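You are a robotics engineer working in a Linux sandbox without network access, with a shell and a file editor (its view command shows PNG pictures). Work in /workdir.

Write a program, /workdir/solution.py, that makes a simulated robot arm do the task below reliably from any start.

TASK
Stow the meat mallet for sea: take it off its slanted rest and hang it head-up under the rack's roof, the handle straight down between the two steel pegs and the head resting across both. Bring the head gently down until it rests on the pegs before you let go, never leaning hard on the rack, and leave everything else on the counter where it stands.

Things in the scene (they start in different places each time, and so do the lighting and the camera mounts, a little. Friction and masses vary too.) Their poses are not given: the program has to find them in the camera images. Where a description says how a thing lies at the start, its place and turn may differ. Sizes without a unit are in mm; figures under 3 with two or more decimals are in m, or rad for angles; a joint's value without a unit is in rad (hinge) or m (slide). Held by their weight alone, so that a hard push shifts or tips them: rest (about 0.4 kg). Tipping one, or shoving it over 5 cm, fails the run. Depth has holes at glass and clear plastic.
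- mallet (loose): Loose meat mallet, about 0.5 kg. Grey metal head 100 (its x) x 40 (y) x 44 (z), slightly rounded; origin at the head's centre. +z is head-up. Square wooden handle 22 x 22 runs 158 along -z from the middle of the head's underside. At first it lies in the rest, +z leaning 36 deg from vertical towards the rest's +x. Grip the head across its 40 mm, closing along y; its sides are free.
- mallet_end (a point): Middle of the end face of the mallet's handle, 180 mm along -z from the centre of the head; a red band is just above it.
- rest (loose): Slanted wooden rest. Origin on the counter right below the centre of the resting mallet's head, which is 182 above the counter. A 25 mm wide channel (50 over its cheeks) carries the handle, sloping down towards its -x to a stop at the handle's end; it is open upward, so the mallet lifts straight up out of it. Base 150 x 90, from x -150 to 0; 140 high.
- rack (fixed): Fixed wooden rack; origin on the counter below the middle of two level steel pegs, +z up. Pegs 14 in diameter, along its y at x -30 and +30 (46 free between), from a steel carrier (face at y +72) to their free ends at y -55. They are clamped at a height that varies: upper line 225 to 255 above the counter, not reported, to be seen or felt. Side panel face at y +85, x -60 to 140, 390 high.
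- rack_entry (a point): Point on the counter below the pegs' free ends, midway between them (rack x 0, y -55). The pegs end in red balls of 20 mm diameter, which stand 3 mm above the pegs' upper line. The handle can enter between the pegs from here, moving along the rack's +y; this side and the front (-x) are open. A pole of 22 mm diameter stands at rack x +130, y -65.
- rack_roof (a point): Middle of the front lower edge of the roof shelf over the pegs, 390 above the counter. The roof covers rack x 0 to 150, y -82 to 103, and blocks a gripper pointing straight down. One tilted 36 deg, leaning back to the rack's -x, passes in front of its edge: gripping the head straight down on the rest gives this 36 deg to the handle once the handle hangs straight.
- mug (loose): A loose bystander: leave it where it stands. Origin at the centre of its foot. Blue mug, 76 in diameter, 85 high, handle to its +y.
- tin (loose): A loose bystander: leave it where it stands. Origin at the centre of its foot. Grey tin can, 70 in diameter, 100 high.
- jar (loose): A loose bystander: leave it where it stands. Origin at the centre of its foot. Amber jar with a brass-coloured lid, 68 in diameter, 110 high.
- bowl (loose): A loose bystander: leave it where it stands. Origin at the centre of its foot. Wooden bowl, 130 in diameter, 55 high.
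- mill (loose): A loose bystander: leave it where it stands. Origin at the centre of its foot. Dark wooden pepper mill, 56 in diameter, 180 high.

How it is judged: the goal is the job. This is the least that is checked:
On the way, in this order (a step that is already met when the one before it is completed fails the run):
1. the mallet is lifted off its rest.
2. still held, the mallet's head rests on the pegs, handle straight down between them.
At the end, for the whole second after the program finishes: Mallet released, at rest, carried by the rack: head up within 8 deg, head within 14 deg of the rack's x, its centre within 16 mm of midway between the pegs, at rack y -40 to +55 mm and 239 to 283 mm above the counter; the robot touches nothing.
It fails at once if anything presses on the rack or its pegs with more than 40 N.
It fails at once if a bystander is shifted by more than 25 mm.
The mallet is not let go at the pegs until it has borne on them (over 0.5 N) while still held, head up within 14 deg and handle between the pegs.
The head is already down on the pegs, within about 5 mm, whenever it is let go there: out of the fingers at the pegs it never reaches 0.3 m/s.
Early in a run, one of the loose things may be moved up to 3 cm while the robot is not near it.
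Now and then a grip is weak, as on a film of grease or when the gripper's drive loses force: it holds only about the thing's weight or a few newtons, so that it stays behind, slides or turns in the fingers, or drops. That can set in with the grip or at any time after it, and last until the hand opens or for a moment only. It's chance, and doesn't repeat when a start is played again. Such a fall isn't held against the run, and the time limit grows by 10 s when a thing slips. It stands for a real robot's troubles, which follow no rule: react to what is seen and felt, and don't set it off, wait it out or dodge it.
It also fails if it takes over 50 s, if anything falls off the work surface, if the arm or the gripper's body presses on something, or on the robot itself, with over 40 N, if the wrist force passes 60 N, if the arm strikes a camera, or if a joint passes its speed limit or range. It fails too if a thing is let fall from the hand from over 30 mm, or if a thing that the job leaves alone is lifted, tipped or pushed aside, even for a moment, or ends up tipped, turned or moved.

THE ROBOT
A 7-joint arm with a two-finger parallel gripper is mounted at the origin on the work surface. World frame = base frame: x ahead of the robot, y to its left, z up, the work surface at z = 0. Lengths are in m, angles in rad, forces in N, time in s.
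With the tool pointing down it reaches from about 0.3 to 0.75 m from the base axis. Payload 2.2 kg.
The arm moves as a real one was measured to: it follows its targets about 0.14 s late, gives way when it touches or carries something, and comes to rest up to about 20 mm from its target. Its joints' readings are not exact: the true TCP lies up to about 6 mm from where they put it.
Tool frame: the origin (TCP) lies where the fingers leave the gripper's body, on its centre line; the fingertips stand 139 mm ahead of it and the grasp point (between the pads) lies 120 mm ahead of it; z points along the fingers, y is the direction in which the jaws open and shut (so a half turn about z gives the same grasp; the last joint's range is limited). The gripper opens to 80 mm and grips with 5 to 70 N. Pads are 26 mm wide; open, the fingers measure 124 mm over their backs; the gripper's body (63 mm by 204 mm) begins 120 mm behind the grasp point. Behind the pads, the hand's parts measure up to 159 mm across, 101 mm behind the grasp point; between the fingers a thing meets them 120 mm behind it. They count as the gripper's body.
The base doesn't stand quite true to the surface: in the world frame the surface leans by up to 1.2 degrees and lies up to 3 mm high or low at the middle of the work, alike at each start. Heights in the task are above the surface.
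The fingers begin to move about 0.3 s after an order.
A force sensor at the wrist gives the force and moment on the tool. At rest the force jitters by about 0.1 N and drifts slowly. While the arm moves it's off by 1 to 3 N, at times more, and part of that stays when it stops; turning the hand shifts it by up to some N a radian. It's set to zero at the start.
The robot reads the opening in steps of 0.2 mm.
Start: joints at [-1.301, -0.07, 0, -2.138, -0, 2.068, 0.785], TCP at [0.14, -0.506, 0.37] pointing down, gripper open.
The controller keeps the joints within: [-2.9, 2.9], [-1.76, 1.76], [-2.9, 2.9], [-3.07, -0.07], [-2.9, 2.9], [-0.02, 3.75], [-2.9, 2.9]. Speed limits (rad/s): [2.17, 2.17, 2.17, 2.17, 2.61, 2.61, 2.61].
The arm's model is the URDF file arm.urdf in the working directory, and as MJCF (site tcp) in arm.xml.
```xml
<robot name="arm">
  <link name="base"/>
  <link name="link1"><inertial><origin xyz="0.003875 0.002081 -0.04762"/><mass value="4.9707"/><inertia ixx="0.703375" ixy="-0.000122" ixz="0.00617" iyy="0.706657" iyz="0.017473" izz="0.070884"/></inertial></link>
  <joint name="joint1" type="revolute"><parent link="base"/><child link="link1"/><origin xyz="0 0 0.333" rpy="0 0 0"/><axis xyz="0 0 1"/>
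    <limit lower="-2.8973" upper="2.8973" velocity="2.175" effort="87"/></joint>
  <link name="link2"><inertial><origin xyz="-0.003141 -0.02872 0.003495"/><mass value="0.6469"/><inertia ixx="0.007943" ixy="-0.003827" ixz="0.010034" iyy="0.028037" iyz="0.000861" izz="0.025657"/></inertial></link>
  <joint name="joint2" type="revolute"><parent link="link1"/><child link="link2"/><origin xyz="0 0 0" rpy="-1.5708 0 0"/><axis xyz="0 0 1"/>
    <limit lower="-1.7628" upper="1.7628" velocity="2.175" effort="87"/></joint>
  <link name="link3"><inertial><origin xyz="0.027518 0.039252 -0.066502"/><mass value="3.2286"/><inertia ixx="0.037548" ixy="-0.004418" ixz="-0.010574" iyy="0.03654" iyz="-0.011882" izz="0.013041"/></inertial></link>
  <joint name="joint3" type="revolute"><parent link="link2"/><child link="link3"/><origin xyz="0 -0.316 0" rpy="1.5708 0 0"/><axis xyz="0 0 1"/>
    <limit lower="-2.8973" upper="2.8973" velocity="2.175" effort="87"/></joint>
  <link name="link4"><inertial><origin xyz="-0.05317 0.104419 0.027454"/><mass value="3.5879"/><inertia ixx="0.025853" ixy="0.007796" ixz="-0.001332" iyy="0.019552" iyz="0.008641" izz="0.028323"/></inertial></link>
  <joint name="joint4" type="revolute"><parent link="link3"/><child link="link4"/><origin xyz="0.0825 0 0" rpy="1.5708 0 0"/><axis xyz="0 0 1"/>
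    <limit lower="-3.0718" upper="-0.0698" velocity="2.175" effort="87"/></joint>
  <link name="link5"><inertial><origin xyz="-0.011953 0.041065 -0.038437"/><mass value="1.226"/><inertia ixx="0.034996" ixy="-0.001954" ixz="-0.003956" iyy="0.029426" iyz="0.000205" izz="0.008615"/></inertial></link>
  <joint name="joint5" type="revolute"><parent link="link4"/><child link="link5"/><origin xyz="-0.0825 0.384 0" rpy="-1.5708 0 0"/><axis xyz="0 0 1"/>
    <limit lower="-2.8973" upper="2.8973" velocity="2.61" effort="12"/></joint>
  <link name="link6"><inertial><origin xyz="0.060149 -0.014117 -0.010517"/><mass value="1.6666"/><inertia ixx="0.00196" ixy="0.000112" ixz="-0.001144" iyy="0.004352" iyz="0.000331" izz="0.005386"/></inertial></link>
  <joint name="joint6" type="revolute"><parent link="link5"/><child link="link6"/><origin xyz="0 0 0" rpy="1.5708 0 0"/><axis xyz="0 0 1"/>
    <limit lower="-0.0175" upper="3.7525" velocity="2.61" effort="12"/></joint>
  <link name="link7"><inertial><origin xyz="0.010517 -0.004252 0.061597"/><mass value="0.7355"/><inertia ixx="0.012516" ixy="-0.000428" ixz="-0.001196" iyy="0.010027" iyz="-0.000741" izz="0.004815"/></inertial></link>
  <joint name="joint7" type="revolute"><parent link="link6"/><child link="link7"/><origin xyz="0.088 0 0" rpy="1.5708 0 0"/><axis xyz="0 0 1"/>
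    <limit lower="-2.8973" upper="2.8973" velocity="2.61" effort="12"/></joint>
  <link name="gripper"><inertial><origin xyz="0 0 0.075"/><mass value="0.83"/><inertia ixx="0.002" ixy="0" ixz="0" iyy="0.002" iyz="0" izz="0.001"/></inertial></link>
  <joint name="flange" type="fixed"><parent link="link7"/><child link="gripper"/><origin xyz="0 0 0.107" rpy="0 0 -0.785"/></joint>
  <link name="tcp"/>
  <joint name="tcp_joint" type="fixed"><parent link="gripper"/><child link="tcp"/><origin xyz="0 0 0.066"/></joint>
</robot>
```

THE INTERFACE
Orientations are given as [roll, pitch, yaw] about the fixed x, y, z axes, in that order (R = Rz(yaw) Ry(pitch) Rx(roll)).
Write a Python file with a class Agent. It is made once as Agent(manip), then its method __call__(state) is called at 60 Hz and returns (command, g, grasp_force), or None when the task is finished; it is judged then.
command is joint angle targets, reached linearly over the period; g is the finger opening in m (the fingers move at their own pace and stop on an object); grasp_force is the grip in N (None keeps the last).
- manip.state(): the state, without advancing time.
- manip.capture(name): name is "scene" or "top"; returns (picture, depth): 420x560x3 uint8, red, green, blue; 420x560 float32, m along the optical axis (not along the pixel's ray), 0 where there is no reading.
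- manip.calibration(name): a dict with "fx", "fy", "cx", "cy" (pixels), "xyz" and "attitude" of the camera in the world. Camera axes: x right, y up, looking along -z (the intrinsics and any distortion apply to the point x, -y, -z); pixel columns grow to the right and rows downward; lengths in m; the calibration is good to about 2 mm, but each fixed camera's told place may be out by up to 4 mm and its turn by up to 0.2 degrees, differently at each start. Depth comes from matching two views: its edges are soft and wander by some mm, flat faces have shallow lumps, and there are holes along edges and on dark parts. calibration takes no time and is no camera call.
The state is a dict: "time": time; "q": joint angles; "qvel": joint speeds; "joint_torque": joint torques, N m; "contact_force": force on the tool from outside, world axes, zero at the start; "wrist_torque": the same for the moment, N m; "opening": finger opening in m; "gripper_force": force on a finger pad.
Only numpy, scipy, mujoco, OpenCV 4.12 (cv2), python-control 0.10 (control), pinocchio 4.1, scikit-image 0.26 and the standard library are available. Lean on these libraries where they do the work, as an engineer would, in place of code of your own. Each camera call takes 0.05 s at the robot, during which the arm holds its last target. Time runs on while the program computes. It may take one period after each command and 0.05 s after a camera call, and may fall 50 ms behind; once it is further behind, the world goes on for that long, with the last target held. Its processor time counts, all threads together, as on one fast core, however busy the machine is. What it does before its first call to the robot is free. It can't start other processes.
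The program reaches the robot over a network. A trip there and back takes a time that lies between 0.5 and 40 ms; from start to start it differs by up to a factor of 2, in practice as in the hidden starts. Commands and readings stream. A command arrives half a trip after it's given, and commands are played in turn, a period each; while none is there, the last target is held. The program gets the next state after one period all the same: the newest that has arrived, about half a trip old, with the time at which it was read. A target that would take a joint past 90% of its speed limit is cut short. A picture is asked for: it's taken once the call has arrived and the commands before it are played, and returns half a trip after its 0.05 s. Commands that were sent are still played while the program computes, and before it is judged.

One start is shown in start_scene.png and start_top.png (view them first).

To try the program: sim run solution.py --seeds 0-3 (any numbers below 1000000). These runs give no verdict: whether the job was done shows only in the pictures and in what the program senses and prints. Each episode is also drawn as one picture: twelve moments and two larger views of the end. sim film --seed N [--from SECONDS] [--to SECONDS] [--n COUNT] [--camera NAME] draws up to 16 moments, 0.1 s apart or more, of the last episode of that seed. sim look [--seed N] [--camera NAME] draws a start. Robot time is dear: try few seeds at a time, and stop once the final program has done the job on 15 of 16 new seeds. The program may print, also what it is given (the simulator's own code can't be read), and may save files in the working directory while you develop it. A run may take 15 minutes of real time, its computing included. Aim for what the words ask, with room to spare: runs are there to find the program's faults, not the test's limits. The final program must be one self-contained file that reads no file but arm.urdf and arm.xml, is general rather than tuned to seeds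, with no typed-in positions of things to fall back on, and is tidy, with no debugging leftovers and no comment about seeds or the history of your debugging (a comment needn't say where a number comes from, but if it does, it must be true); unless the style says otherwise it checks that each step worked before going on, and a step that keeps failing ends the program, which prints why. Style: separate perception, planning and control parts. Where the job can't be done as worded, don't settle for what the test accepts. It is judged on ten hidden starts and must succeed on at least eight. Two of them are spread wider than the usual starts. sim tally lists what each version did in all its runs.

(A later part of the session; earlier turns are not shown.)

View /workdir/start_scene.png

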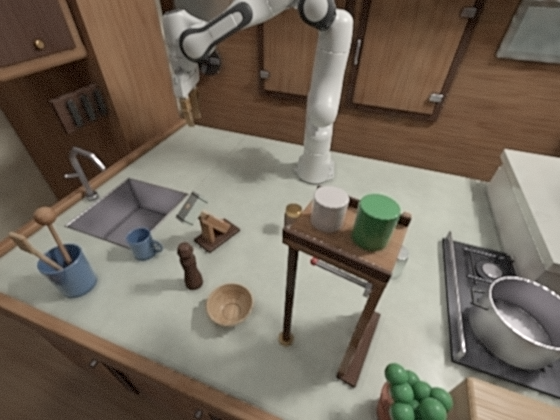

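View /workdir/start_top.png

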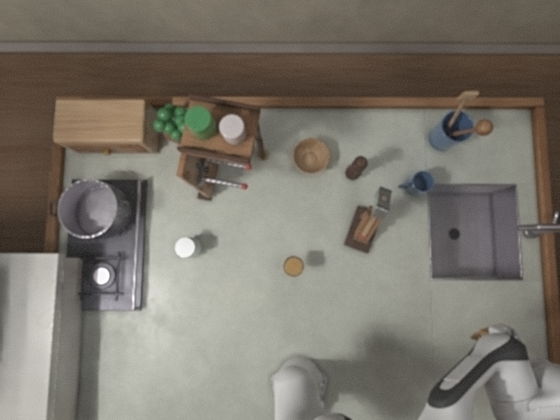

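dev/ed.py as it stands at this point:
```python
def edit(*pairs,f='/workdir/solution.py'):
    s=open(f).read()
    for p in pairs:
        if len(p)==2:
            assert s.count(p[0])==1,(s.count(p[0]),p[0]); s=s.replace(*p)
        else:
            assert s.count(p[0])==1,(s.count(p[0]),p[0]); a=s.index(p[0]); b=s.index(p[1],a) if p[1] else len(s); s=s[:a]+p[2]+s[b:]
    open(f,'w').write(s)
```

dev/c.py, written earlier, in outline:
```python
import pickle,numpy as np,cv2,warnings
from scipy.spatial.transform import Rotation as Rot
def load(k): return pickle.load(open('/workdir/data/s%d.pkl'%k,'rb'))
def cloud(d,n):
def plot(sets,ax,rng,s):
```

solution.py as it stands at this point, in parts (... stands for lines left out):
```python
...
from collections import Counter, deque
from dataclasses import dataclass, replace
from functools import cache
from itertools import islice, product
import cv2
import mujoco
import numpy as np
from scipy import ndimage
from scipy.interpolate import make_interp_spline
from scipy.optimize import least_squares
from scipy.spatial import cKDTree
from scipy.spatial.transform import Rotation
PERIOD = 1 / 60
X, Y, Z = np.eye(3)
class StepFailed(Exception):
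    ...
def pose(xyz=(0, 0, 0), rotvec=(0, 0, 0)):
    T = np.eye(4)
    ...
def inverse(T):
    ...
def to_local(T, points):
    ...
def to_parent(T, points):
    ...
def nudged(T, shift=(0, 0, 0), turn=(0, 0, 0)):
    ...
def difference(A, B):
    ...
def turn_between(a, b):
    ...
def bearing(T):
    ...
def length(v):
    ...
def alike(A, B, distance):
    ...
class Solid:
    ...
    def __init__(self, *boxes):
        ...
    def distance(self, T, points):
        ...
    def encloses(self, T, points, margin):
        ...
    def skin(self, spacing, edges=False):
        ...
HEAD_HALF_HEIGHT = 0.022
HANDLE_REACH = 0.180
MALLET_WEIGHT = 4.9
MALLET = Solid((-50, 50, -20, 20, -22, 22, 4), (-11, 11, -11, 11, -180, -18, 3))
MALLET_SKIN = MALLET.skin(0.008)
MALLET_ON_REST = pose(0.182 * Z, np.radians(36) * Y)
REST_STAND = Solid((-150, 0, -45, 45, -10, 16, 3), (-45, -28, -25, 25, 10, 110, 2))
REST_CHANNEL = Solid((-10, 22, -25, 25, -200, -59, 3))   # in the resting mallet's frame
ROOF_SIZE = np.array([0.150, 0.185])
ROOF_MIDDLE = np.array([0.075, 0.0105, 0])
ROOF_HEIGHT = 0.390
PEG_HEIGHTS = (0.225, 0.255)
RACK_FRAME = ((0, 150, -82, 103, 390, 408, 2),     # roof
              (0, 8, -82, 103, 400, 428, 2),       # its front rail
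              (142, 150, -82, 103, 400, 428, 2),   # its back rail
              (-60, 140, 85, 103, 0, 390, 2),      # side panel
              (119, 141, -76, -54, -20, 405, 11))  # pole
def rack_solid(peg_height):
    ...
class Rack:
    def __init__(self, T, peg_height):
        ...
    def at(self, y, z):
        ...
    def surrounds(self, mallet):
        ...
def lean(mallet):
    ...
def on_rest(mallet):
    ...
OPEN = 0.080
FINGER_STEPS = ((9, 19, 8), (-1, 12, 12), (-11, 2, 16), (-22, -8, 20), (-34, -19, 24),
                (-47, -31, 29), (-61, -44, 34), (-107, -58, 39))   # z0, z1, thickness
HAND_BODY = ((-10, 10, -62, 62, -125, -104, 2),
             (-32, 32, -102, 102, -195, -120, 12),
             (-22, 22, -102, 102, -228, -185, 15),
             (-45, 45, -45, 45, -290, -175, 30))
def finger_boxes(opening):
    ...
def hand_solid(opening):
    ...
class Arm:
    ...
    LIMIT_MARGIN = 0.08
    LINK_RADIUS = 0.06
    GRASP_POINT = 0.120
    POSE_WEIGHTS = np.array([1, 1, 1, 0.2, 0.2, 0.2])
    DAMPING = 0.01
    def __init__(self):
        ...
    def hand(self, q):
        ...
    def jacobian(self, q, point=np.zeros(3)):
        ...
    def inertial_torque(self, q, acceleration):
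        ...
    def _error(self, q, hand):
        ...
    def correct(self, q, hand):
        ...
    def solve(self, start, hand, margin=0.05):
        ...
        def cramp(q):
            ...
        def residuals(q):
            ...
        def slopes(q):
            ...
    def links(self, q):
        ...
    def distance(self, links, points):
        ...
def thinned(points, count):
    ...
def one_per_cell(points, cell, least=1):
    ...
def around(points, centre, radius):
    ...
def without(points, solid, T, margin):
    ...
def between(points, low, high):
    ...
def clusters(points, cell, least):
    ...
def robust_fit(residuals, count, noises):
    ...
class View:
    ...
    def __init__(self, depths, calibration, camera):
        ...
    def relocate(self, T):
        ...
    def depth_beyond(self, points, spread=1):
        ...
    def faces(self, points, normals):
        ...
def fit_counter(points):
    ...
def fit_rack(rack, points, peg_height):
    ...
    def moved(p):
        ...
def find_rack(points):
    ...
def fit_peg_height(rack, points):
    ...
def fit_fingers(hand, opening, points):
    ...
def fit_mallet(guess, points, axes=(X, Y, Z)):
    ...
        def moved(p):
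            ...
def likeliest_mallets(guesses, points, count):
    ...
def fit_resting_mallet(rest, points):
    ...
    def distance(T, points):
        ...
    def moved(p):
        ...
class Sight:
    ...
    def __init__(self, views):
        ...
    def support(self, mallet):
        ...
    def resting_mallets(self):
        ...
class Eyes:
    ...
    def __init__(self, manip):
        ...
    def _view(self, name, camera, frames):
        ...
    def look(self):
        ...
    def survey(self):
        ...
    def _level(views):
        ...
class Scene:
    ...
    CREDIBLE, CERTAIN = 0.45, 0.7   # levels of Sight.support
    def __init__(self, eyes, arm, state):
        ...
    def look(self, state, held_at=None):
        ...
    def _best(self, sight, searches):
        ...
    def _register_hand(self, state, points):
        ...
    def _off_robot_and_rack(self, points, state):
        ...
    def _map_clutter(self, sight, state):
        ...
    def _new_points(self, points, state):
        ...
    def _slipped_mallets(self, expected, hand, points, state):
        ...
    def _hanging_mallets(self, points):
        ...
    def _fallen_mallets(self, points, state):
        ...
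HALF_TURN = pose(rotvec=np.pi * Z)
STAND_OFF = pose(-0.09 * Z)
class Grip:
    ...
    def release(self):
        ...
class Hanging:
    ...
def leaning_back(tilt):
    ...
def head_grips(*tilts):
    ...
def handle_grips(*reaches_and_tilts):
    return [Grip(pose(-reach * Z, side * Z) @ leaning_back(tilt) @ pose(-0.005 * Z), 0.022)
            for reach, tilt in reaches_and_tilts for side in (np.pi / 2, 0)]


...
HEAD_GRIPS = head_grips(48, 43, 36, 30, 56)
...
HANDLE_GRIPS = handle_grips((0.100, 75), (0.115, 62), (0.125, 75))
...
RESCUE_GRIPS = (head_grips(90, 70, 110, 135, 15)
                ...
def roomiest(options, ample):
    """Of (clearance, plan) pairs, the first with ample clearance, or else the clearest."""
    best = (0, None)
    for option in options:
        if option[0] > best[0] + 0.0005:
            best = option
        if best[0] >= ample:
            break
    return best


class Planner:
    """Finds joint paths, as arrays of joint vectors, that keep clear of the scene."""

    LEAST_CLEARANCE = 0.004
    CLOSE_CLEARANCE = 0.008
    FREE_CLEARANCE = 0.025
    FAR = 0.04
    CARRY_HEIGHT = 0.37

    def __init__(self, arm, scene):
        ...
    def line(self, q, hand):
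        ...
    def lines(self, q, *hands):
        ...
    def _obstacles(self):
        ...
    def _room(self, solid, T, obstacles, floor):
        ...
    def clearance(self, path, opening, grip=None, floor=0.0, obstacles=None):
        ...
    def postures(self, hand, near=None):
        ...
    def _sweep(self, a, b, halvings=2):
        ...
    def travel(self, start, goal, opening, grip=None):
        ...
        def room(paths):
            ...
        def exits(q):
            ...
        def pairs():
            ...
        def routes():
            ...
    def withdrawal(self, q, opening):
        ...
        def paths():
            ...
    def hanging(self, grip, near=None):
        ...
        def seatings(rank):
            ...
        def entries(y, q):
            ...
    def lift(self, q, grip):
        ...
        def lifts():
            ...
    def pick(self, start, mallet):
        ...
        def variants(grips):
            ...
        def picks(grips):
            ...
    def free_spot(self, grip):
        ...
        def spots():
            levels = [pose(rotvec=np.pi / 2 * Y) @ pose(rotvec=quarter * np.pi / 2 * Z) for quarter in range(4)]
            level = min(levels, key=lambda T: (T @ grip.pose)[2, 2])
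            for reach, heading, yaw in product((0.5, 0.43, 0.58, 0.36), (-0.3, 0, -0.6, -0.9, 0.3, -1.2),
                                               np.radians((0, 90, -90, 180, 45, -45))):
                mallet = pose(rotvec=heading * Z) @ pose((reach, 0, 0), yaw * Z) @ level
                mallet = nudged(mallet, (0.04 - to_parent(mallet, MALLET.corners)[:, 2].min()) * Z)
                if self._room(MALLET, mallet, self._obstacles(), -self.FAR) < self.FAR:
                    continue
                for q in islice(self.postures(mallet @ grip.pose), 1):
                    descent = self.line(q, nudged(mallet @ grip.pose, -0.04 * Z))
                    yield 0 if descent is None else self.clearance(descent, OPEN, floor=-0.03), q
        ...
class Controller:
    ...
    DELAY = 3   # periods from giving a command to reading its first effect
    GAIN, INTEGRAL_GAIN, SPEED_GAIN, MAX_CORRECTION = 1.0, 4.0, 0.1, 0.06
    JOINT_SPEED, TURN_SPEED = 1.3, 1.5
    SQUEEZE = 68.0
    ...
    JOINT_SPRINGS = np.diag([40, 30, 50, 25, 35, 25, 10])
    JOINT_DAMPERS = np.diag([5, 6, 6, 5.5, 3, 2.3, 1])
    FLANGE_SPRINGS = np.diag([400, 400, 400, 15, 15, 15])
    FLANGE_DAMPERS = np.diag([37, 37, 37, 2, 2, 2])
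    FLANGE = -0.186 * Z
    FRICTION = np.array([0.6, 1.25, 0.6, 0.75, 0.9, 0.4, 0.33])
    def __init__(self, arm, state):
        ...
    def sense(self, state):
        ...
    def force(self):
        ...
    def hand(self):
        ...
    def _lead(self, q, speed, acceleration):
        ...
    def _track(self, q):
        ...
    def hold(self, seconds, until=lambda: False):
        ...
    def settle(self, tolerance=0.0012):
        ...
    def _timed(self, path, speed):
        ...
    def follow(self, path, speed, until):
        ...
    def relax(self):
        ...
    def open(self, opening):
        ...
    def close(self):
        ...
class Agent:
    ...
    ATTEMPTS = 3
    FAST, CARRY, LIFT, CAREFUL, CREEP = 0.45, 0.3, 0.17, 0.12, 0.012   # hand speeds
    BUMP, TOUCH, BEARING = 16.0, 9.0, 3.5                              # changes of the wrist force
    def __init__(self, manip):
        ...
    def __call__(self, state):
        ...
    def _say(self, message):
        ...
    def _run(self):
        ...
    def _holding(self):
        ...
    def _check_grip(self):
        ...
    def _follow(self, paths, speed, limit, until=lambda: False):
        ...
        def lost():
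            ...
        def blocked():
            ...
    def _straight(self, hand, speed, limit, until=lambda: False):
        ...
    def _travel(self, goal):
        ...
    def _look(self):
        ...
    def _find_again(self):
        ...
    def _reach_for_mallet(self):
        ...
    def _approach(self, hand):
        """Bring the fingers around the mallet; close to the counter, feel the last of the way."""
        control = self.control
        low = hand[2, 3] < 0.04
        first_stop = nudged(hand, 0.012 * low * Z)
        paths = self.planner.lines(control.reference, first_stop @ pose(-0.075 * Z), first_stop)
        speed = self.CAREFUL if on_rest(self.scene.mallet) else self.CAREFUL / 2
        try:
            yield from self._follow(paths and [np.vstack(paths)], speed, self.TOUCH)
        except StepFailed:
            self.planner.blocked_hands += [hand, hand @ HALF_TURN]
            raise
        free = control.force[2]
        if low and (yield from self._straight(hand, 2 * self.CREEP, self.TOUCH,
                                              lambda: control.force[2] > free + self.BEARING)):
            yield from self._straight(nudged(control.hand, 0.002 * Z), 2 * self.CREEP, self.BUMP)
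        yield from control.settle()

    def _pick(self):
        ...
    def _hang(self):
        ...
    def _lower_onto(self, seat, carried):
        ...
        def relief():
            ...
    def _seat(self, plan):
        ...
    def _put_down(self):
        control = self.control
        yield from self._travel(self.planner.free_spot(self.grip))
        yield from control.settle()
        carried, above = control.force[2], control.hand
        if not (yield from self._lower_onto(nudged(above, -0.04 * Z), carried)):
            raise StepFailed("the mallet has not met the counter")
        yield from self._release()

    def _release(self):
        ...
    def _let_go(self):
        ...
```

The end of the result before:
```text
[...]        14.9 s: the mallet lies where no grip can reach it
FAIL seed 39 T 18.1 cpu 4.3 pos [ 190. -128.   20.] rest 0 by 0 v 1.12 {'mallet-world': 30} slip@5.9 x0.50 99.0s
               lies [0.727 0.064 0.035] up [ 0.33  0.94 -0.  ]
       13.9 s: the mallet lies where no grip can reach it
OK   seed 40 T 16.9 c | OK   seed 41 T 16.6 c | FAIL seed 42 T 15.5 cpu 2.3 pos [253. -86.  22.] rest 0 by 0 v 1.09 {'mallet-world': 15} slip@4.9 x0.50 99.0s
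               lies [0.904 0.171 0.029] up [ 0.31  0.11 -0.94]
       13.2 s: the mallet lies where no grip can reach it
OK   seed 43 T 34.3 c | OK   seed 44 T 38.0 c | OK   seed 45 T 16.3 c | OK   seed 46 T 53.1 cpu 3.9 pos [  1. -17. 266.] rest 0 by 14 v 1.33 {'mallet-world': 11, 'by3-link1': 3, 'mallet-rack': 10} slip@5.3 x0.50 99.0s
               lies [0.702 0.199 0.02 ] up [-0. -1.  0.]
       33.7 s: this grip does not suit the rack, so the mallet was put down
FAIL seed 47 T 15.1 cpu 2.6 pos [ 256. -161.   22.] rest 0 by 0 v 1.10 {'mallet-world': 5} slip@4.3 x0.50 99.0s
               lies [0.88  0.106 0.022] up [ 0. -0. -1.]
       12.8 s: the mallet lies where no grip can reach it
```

```bash
cd /workdir; grep -B14 ' s:' data/out0.txt | cut -c1-250| tail -16; cd dev; python - <<'E'
from ed import edit
edit(("pose(-0.005 * Z), 0.022","pose(-0.008 * Z), 0.022"),
("self._straight(hand, 2 * self.CREEP","self._straight(hand, self.CREEP"),("0.012 * low","0.008 * low"),
("(0.04 - to_parent","(self.HOVER - to_parent"),("grip.pose, -0.04 * Z))","grip.pose, -self.HOVER * Z))"),("nudged(above, -0.04 * Z)","nudged(above, -self.planner.HOVER * Z)"),
("    CARRY_HEIGHT = 0.37\n","    CARRY_HEIGHT = 0.37\n    HOVER = 0.025   # of the mallet over the counter, before it is put down\n"))
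E
cd ..; cat > dev/harness.py <<'E'


_A2=Agent
class Agent(_A2):
    laid=False
    def _hang(s):
        if not s.laid:
            s.laid=True; c=s.control; flat=s.scene.rack.pose[0,3]>.62
            if flat:
                yield from s._look()
                yield from s._travel(s.planner.free_spot(s.grip))
                m=c.hand@inverse(s.grip.pose); m=m@pose(rotvec=.6*Z); m=nudged(m,(.02-to_parent(m,MALLET.corners)[:,2].min())*Z)
                yield from s._straight(m@s.grip.pose,.3,16); yield from c.settle()
                yield from s._lower_onto(nudged(c.hand,-.02*Z),c.force[2]); s.grip=replace(s.grip,width=.052); yield from s._release()
            else:
                yield from s._look(); yield from s._put_down()
            raise StepFailed('test: laid down')
        yield from super()._hang()
E
cat solution.py dev/wrap.py dev/harness.py > laydown_test.py; sim run laydown_test.py --seeds 0,7
```

```text
              12.8-13.5 _hang/_seat/_lower_onto/_straight [0.461 0.152 0.285] [ 0.5 -0.  -0.9] dq 0.0
              13.5-14.5 _hang/_seat/_lower_onto/_straight [0.462 0.151 0.278] [ 0.5 -0.  -0.9] dq 0.1 STOP [ 0.13 -0.55  0.26 -2.72 -0.16  2.66  1.34] {('link1', 'mallet'): array([3., 1., 0.]), ('mallet', 'rack'): array([ 3.,  1., -6.])} [0.463 0.152
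              16.0-17.0 _let_go/_release [0.432 0.154 0.329] [ 0.5 -0.  -0.9] dq 0.2
OK   seed 45 T 17.6 cpu 1.0 pos [  0. -17. 271.] rack [0.6  0.24 0.15] rest [ 0.54 -0.08  0.21] moved rest 0 by 0 v 1.10 {'mallet-rest': 5, 'mallet-rack': 6} 
              0.4-2.9 _pick/_reach_for_mallet/_travel [ 0.518 -0.082  0.273] [ 0.2  0.  -1. ] dq 1.1
              3.4-4.7 _pick/_approach [ 0.537 -0.077  0.185] [ 0.2  0.  -1. ] dq 0.2
              5.7-7.4 _pick [ 0.537 -0.076  0.37 ] [ 0.2  0.  -1. ] dq 0.5
              7.8-10.0 _hang/_travel [0.616 0.089 0.293] [ 0.7  0.1 -0.7] dq 1.2
              10.4-11.1 _hang/_straight [0.618 0.088 0.295] [ 0.7  0.1 -0.7] dq 0.0
              11.1-13.0 _hang/_seat/_straight [0.599 0.218 0.296] [ 0.7  0.1 -0.7] dq 0.7
              13.0-13.7 _hang/_seat/_lower_onto/_straight [0.599 0.218 0.283] [ 0.7  0.1 -0.7] dq 0.1
              13.7-14.7 _hang/_seat/_lower_onto/_straight [0.599 0.219 0.276] [ 0.7  0.1 -0.7] dq 0.2 STOP [ 0.4  -0.08 -0.15 -2.36 -1.43  3.06  2.27] {('link1', 'mallet'): array([2., 1., 1.]), ('mallet', 'rack'): array([ 2.,  1., -4.])} [0.599 0.219
              16.2-17.2 _let_go/_release [0.554 0.213 0.315] [ 0.7  0.1 -0.7] dq 0.3
OK   seed 46 T 20.7 cpu 2.0 pos [ -1. -18. 266.] rack [ 0.69  0.14 -0.13] rest [ 0.61 -0.32 -0.02] moved rest 0 by 0 v 1.11 {'mallet-rest': 6, 'mallet-rack': 6} 
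        0.0 s: the mallet is not to be seen
seed 0: ran (33.24 s, 1.74 s of it while the program computed)
  peaks (forces smoothed over 0.04 s; joint_speed as a share of its limit): {'wrist_N': 7.61, 'joint_speed': 0.42}
  printed:
    3.4 look sup 0.80 off [-0.4  1.5 -0. ] m [ -63.4 -341.2  -65. ] [-1.8 36.   5.5] d [ 0.5 -0.8  0. ] [-0.   0.  -0.3] F [-4.4 -3.  -1. ]
    7.6 look sup 0.78 off [-0.5  2.3 -0. ] m [ -62.4 -338.7  118.8] [-1.8 36.2  5.5] d [ 1.1  1.1 -1.4] [-0.1  0.3  0. ] F [-4.1 -2.8 -6.4]
     13.4 s: test: laid down
    14.2 look sup 0.79 off [-0.7  2.1 -0. ] m [-232.7 -471.3 -197.6] [ 31.2  85.7 -32.4] d [-2.3  1.9  2.2] [-0.8  0.   0.8] F [-2.4 -0.8  2.3]
    15.7 look sup 0.74 off [-0.2  2.8 -0. ] m [-232.3 -472.1 -196.7] [ 31.2  84.9 -32.8] d [ 0.5 -0.8  0.9] [-0.4 -0.6 -0.4] F [-2.3 -0.9  2.3]
    20.6 look sup 0.62 off [-0.1  2.9 -0. ] m [-231.1 -472.3   -7.5] [ 31.6  85.6 -32.7] d [ 1.  -0.8 -0.9] [0.4 0.6 0. ] F [-1.9 -0.7 -3.2]
    24.7 look sup 0.88 off [-0.2  3.7 -0. ] m [   2.4 -153.1   24.1] [-0.1  0.5 -0.1] d [ 3.8 -3.   4.8] [-0.   0.1  0. ] F [-2.7 -2.3 -8. ]
    29.7 look sup 0.86 off [-0.1  2.9 -0. ] m [  1.  -15.8  -0.1] [ 0.1 -0.5  0. ] d [-1.2  2.6 -0.1] [ 0. -0. -0.] F [-3.6 -2.6 -3.7]
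    31.9 look sup 0.82 off [-0.1  2.7 -0. ] m [  1.1 -16.2  -0.7] [-1.6  0.1 -0.7] d [-0.1 -0.5 -0.6] [-1.7  0.4 -0.8] F [-2.7 -2.2 -2.6]
     31.9 s: the mallet hangs on the pegs
    data/run_396051.pkl rack [583.4 215.9] 0.247
seed 7: ran (34.8 s, 2.08 s of it while the program computed)
  peaks (forces smoothed over 0.04 s; joint_speed as a share of its limit): {'wrist_N': 7.08, 'joint_speed': 0.6}
  printed:
    3.2 look sup 0.84 off [-0.5 -0.6 -0. ] m [-122.3 -450.1  -72.3] [ 10.7  34.9 -33. ] d [-0.8  0.3  0. ] [-0.  -0.  -0.4] F [-0.8  0.8 -0. ]
    7.3 look sup 0.80 off [-0.5 -0.7 -0. ] m [-123.  -450.1  110.8] [ 10.4  34.5 -33.1] d [-0.1  0.6 -1.5] [-0.3 -0.3 -0. ] F [-0.7  0.7 -5.3]
     14.4 s: test: laid down
    15.5 look sup 0.80 off [1.8 1.2 2. ] m [-265.4 -648.7 -235.1] [78.9 53.7 55.7] d [  4.5  -4.9 -33.8] [ 45.9 -35.2  24.9] F [-0.6 -0.7  0.4]
    17.9 look sup 0.82 off [1.8 1.3 2. ] m [-266.6 -649.  -233.9] [77.5 53.6 55. ] d [-1.3 -0.2  1.2] [-1.5 -0.4 -0.3] F [-0.6  0.5  0.1]
    23.6 look sup 0.73 off [1.8 1.2 2. ] m [-268.  -648.1  -51.3] [-59.8  86.2 -81.9] d [-0.   1.4 -6.6] [1.3 2.8 0. ] F [-0.7  0.6 -5.3]
    26.9 look sup 0.89 off [-3.4  1.7  2. ] m [  -5.9 -153.7   28.9] [ 0.9 -0.  -0.1] d [-0.3 -3.3  8.8] [ 1.  -0.1 -0. ] F [-2.5 -1.6 -6.4]
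    31.4 look sup 0.82 off [-3.5  1.7  2. ] m [  0.6 -17.    0.1] [-1.4 -0.1  0.1] d [ 0.5  0.7 -0.4] [-1.5  0.1 -0. ] F [-3.4 -1.8 -2.2]
    33.4 look sup 0.84 off [-3.8  1.7  2. ] m [  1.1 -18.3   0.3] [-1.   0.3 -0.6] d [ 0.4 -1.4  0.3] [ 0.5  0.4 -0.6] F [-2.5 -1.4 -1.3]
     33.4 s: the mallet hangs on the pegs
    data/run_383422.pkl rack [632.3 229.2] 0.254
seed 0 drawn, picture: /workdir/pics/film_21_0.png
seed 7 drawn, picture: /workdir/pics/film_21_7.png
2 run
```

View /workdir/pics/film_21_7.png

```bash
cd /workdir; sed -n '/^# Perception/,/^# Planning/p' solution.py | sed -n '60,330p'
```

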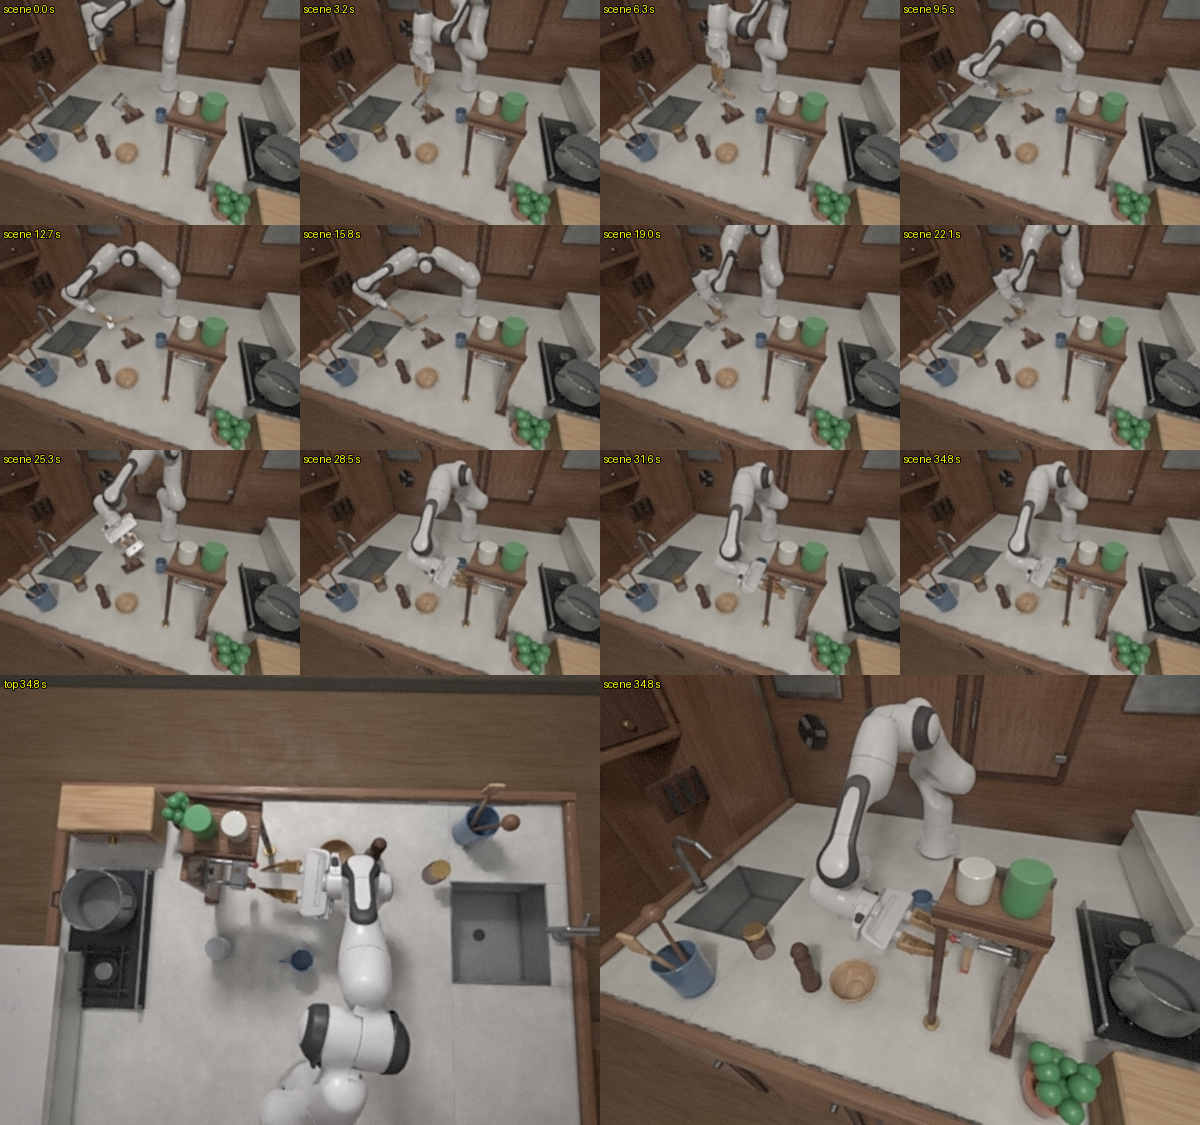

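```text
        # Pixels on a depth edge float between two surfaces and are left out.
        cross = cv2.getStructuringElement(cv2.MORPH_CROSS, (3, 3))
        nearest = cv2.erode(np.where(self.depth > 0, self.depth, np.float32(99)), cross)
        rows, cols = np.nonzero((self.depth > 0) & (self.depth < 1.8)
                                & (self.depth - nearest < 0.012 * self.depth))
        rays = np.c_[(np.c_[cols, rows] - self.centre) / self.focal, -np.ones(len(rows))]
        self.points = to_parent(camera, rays * self.depth[rows, cols, None])

    def relocate(self, T):
        self.camera, self.points = T @ self.camera, to_parent(T, self.points)

    def depth_beyond(self, points, spread=1):
        """How far behind each point the nearest surface within `spread` pixels lies, or NaN."""
        local = to_local(self.camera, points)
        cols, rows = np.rint(local[:, :2] / -local[:, 2:] * self.focal + self.centre).T
        depth = self.depth if spread == 1 else cv2.erode(self.depth, np.ones((spread, spread)))
        seen = ndimage.map_coordinates(depth, [rows, cols], order=0)
        return np.where(seen > 0, seen + local[:, 2], np.nan)

    def faces(self, points, normals):
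        sight = self.camera[:3, 3] - points
        return (sight * normals).sum(1) > 0.35 * np.linalg.norm(sight, axis=1)


def fit_counter(points):
    """The counter's upward normal and a point on it, from points in the base frame."""
    reach = np.hypot(points[:, 0], points[:, 1])
    points = thinned(between(points[(reach < 0.8) & (points[:, 0] > 0.15)], -0.03, 0.03), 6000)
    design = np.c_[points[:, :2], np.ones(len(points))]
    p = robust_fit(lambda p: design @ p - points[:, 2], 3, (0.006, 0.002))
    normal = np.array([-p[0], -p[1], 1])
    return normal / length(normal), p[2] * Z


def fit_rack(rack, points, peg_height):
    """A rough rack pose, refined on the points around it."""
    solid = rack_solid(peg_height)
    points = between(points, 0.03, 0.43)
    points = points[np.linalg.norm(points[:, :2] - rack[:2, 3], axis=1) < 0.22]
    points = thinned(points[solid.distance(rack, points) < 0.02], 2000)

    def moved(p):
        return nudged(rack, (p[0], p[1], 0), 8 * p[2] * Z)
    return moved(robust_fit(lambda p: solid.distance(moved(p), points), 3, (0.005, 0.002)))


def find_rack(points):
    """The rack's rough pose: a roof-sized slab, turned so that panel and pole match."""
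    frame = Solid(*RACK_FRAME)
    uprights = thinned(between(points, 0.12, ROOF_HEIGHT - 0.02), 6000)
    guesses = []
    for slab in clusters(between(points, ROOF_HEIGHT + 0.01, ROOF_HEIGHT + 0.04), 0.008, 300):
        middle, size, angle = cv2.minAreaRect(slab[:, :2].astype(np.float32))
        if np.abs(np.sort(size) - ROOF_SIZE).max() < 0.04:
            guesses += [pose((*middle, 0), np.radians(angle + quarter) * Z) @ pose(-ROOF_MIDDLE)
                        for quarter in (0, 90, 180, 270)]
    if not guesses:
        raise StepFailed("the rack is not to be seen")
    return max(guesses, key=lambda T: (frame.distance(T, uprights) < 0.012).sum())


def fit_peg_height(rack, points):
    local = between(to_local(rack, points), PEG_HEIGHTS[0] - 0.015, PEG_HEIGHTS[1] + 0.01)
    local = local[(np.abs(np.abs(local[:, 0]) - 0.03) < 0.012) & (np.abs(local[:, 1]) < 0.04)]
    if len(local) < 15:
        raise StepFailed("the pegs are not to be seen")
    return float(np.clip(np.percentile(local[:, 2], 85), *PEG_HEIGHTS))


def fit_fingers(hand, opening, points):
    """How far from a hand pose, along the jaws' travel, the points show the fingers to be."""
    fingers = Solid(*finger_boxes(opening))
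    points = around(points, hand[:3, 3], 0.15)
    points = thinned(points[fingers.distance(hand, points) < 0.015], 400)
    if len(points) < 150:
        return np.zeros(3)
    shift = robust_fit(lambda p: np.r_[fingers.distance(hand, points - p), p], 3, (0.005, 0.002))
    return (shift @ hand[:3, 1]) * hand[:3, 1]


def fit_mallet(guess, points, axes=(X, Y, Z)):
    """The mallet pose that best explains the points near a guess, turned only about `axes`."""
    for reach, noise in ((0.025, 0.006), (0.008, 0.002)):
        near = thinned(points[MALLET.distance(guess, points) < reach], 500)
        if len(near) < 30:
            break

        def moved(p):
            return nudged(guess, p[:3], 12 * p[3:] @ axes)
        guess = moved(robust_fit(lambda p: np.r_[MALLET.distance(moved(p), near), 0.5 * p],
                                 3 + len(axes), [noise]))
    return guess


def likeliest_mallets(guesses, points, count):
    """The `count` guesses whose surface passes closest to the points."""
    points = thinned(points, 250)
    return sorted(guesses, key=lambda T: np.minimum(np.abs(MALLET.distance(T, points)), 0.02).sum())[:count]


def fit_resting_mallet(rest, points):
    """The pose of the mallet in its rest, fitted together with the rest's base."""
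    def distance(T, points):
        mallet = T @ MALLET_ON_REST
        return np.min([MALLET.distance(mallet, points), REST_CHANNEL.distance(mallet, points),
                       REST_STAND.distance(T, points)], axis=0)

    def moved(p):
        return nudged(rest, (p[0], p[1], 0), 12 * p[2] * Z)
    points = thinned(points[distance(rest, points) < 0.04], 1200)
    if len(points) >= 30:
        rest = moved(robust_fit(lambda p: distance(moved(p), points), 3, (0.008, 0.002)))
    return rest @ MALLET_ON_REST


class Sight:
    """What both cameras show at one moment."""

    def __init__(self, views):
        self.views = views
        points = between(np.vstack([view.points for view in views]), 0.009, 0.65)
        self.points = points[(np.hypot(points[:, 0], points[:, 1]) < 1.0) & (points[:, 0] > -0.1)]

    def support(self, mallet):
        """From 0 to 1: how well the depth pictures bear out a mallet at this pose."""
        points, normals = to_parent(mallet, MALLET_SKIN[0]), MALLET_SKIN[1] @ mallet[:3, :3].T
        beyond = np.array([np.where(view.faces(points, normals), view.depth_beyond(points), np.nan)
                           for view in self.views])
        found, missing = np.abs(beyond) < 0.008, beyond >= 0.008
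        head = MALLET_SKIN[0][:, 2] > -HEAD_HALF_HEIGHT - 0.001
        on_head = found[:, head].sum() / ((found | missing)[:, head].sum() + 8)
        on_handle = (found[:, ~head].sum() + 4) / ((found | missing)[:, ~head].sum() + 5)
        return on_head * np.sqrt(on_handle)

    def resting_mallets(self):
        """Poses at which the mallet may be lying in its rest."""
        matches = []
        for top in clusters(between(self.points, 0.19, 0.27), 0.008, 40):
            if np.ptp(top[:, :2], axis=0).max() > 0.14:
                continue
            middle = pose((*top[:, :2].mean(0), 0))
            guesses = [nudged(middle, turn=yaw * Z) for yaw in np.radians(range(0, 360, 15))]
            rest = max(guesses, key=lambda T: self.support(T @ MALLET_ON_REST))
            matches.append(fit_resting_mallet(rest, around(self.points, rest[:3, 3], 0.27)))
        return matches


class Eyes:
    """The two cameras, registered to the counter and to each other."""

    def __init__(self, manip):
        self.manip = manip
        self.calibrations = {name: manip.calibration(name) for name in ("top", "scene")}
        self.cameras = {}

    def _view(self, name, camera, frames):
        depths = [self.manip.capture(name)[1] for _ in range(frames)]
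        return View(depths, self.calibrations[name], camera)

    def look(self):
        return Sight([self._view(name, camera, 2) for name, camera in self.cameras.items()])

    def survey(self):
        """The first look: returns the sight, the base's pose and the rack."""
        views = [self._view(name, pose(c["xyz"], Rotation.from_euler("xyz", c["attitude"]).as_rotvec()), 3)
                 for name, c in self.calibrations.items()]
        base = self._level(views)
        points = Sight(views).points
        rack = find_rack(points)
        peg_height = fit_peg_height(rack, points)
        racks = [fit_rack(rack, view.points, peg_height) for view in views]
        roofs = np.array([to_parent(T, ROOF_MIDDLE) for T in racks])
        for view, roof in zip(views, roofs):
            view.relocate(pose(roofs.mean(0) - roof))
        self.cameras = {name: view.camera for name, view in zip(self.calibrations, views)}
        sight = Sight(views)
        rack = fit_rack(racks[0], sight.points, peg_height)
        return sight, base, Rack(rack, fit_peg_height(rack, sight.points))

    @staticmethod
    def _level(views):
        """Bring the counter of each view to z = 0; returns the base's pose in that frame."""
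        planes = [fit_counter(view.points) for view in views]
        up = np.mean([normal for normal, _ in planes], axis=0)
        levelling = pose(rotvec=turn_between(up, Z))
        heights = []
        for view, (normal, point) in zip(views, planes):
            aim = nudged(view.camera, turn=turn_between(normal, up)) @ inverse(view.camera)
            heights.append(to_parent(levelling @ aim, point)[2])
            view.relocate(pose(-heights[-1] * Z) @ levelling @ aim)
        return pose(-np.mean(heights) * Z) @ levelling


class Scene:
    """What is known of the counter: the rack, the mallet, and points on all other things."""

    CREDIBLE, CERTAIN = 0.45, 0.7   # levels of Sight.support

    def __init__(self, eyes, arm, state):
        self.eyes, self.arm = eyes, arm
        sight, self.base, self.rack = eyes.survey()
        arm.base = self.base
        self.clutter = np.empty((0, 3))
        self.mallet = self._best(sight, [sight.resting_mallets])
        self._map_clutter(sight, state)

    def look(self, state, held_at=None):
        """Look again. `held_at` is where the mallet should be, if it is in the hand."""
        sight = self.eyes.look()
        expected = self.mallet if held_at is None else held_at
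        points = without(sight.points, self.rack.solid, self.rack.pose, 0.005)
        self._register_hand(state, without(points, MALLET, expected, 0.012))
        hand = self.arm.hand(state["q"])
        points = without(points, hand_solid(state["opening"]), hand, 0.004)
        nearby = around(points, expected[:3, 3], 0.23)
        if held_at is not None:
            searches = [lambda: [fit_mallet(expected, nearby, [hand[:3, 1]])],
                        lambda: self._slipped_mallets(expected, hand, nearby, state)]
        elif self.rack.surrounds(expected):
            searches = [lambda: self._hanging_mallets(points), lambda: self._fallen_mallets(points, state)]
        else:
            searches = [sight.resting_mallets, lambda: [fit_mallet(expected, nearby)],
                        lambda: self._fallen_mallets(points, state), lambda: self._hanging_mallets(points)]
        self.mallet = self._best(sight, searches)
        self._map_clutter(sight, state)

    def _best(self, sight, searches):
        """Run the searches in turn until one finds the mallet for certain."""
        best, best_support = None, self.CREDIBLE
        for search in searches:
            for mallet in search():
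                support = sight.support(mallet)
                if support > best_support:
                    best, best_support = mallet, support
            if best_support > self.CERTAIN:
                break
        if best is None:
            raise StepFailed("the mallet is not to be seen")
        return best

    def _register_hand(self, state, points):
        """Shift the arm's model so that its fingers are where the cameras see them."""
        shift = fit_fingers(self.arm.hand(state["q"]), state["opening"], points)
        shifted = nudged(self.arm.base, shift)
        if length(difference(self.base, shifted)[0]) < 0.016:
            self.arm.base = shifted

    def _off_robot_and_rack(self, points, state):
        points = points[self.arm.distance(self.arm.links(state["q"]), points) > 0.07]
        points = without(points, hand_solid(state["opening"]), self.arm.hand(state["q"]), 0.025)
        return without(points, self.rack.solid, self.rack.pose, 0.015)

    def _map_clutter(self, sight, state):
        """Add what is seen now; keep what was seen before unless a camera sees through it."""
        gone = np.any([view.depth_beyond(self.clutter, 3) > 0.01 for view in sight.views], axis=0)
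        fresh = self._off_robot_and_rack(one_per_cell(sight.points, 0.01, least=4), state)
        clutter = one_per_cell(np.vstack([fresh, self.clutter[~gone]]), 0.01)
        fallen = self.mallet[2, 3] < 0.15
        self.clutter = without(clutter, MALLET, self.mallet, 0.009 if fallen else 0.025)

    def _new_points(self, points, state):
        points = self._off_robot_and_rack(one_per_cell(between(points, 0.014, 0.6), 0.005), state)
        return points[np.isinf(cKDTree(self.clutter).query(points, distance_upper_bound=0.014)[0])]

    def _slipped_mallets(self, expected, hand, points, state):
        """Fits for a mallet that has swung or slid between the fingers."""
        guesses = [nudged(hand, -slide * Z) @ pose(rotvec=swing * Y) @ inverse(hand) @ expected
                   for swing in np.radians(range(-180, 180, 8)) for slide in (0, 0.015, 0.03)]
        guesses = likeliest_mallets(guesses, self._new_points(points, state), 3)
        return [fit_mallet(T, points, [hand[:3, 1]]) for T in guesses]
```

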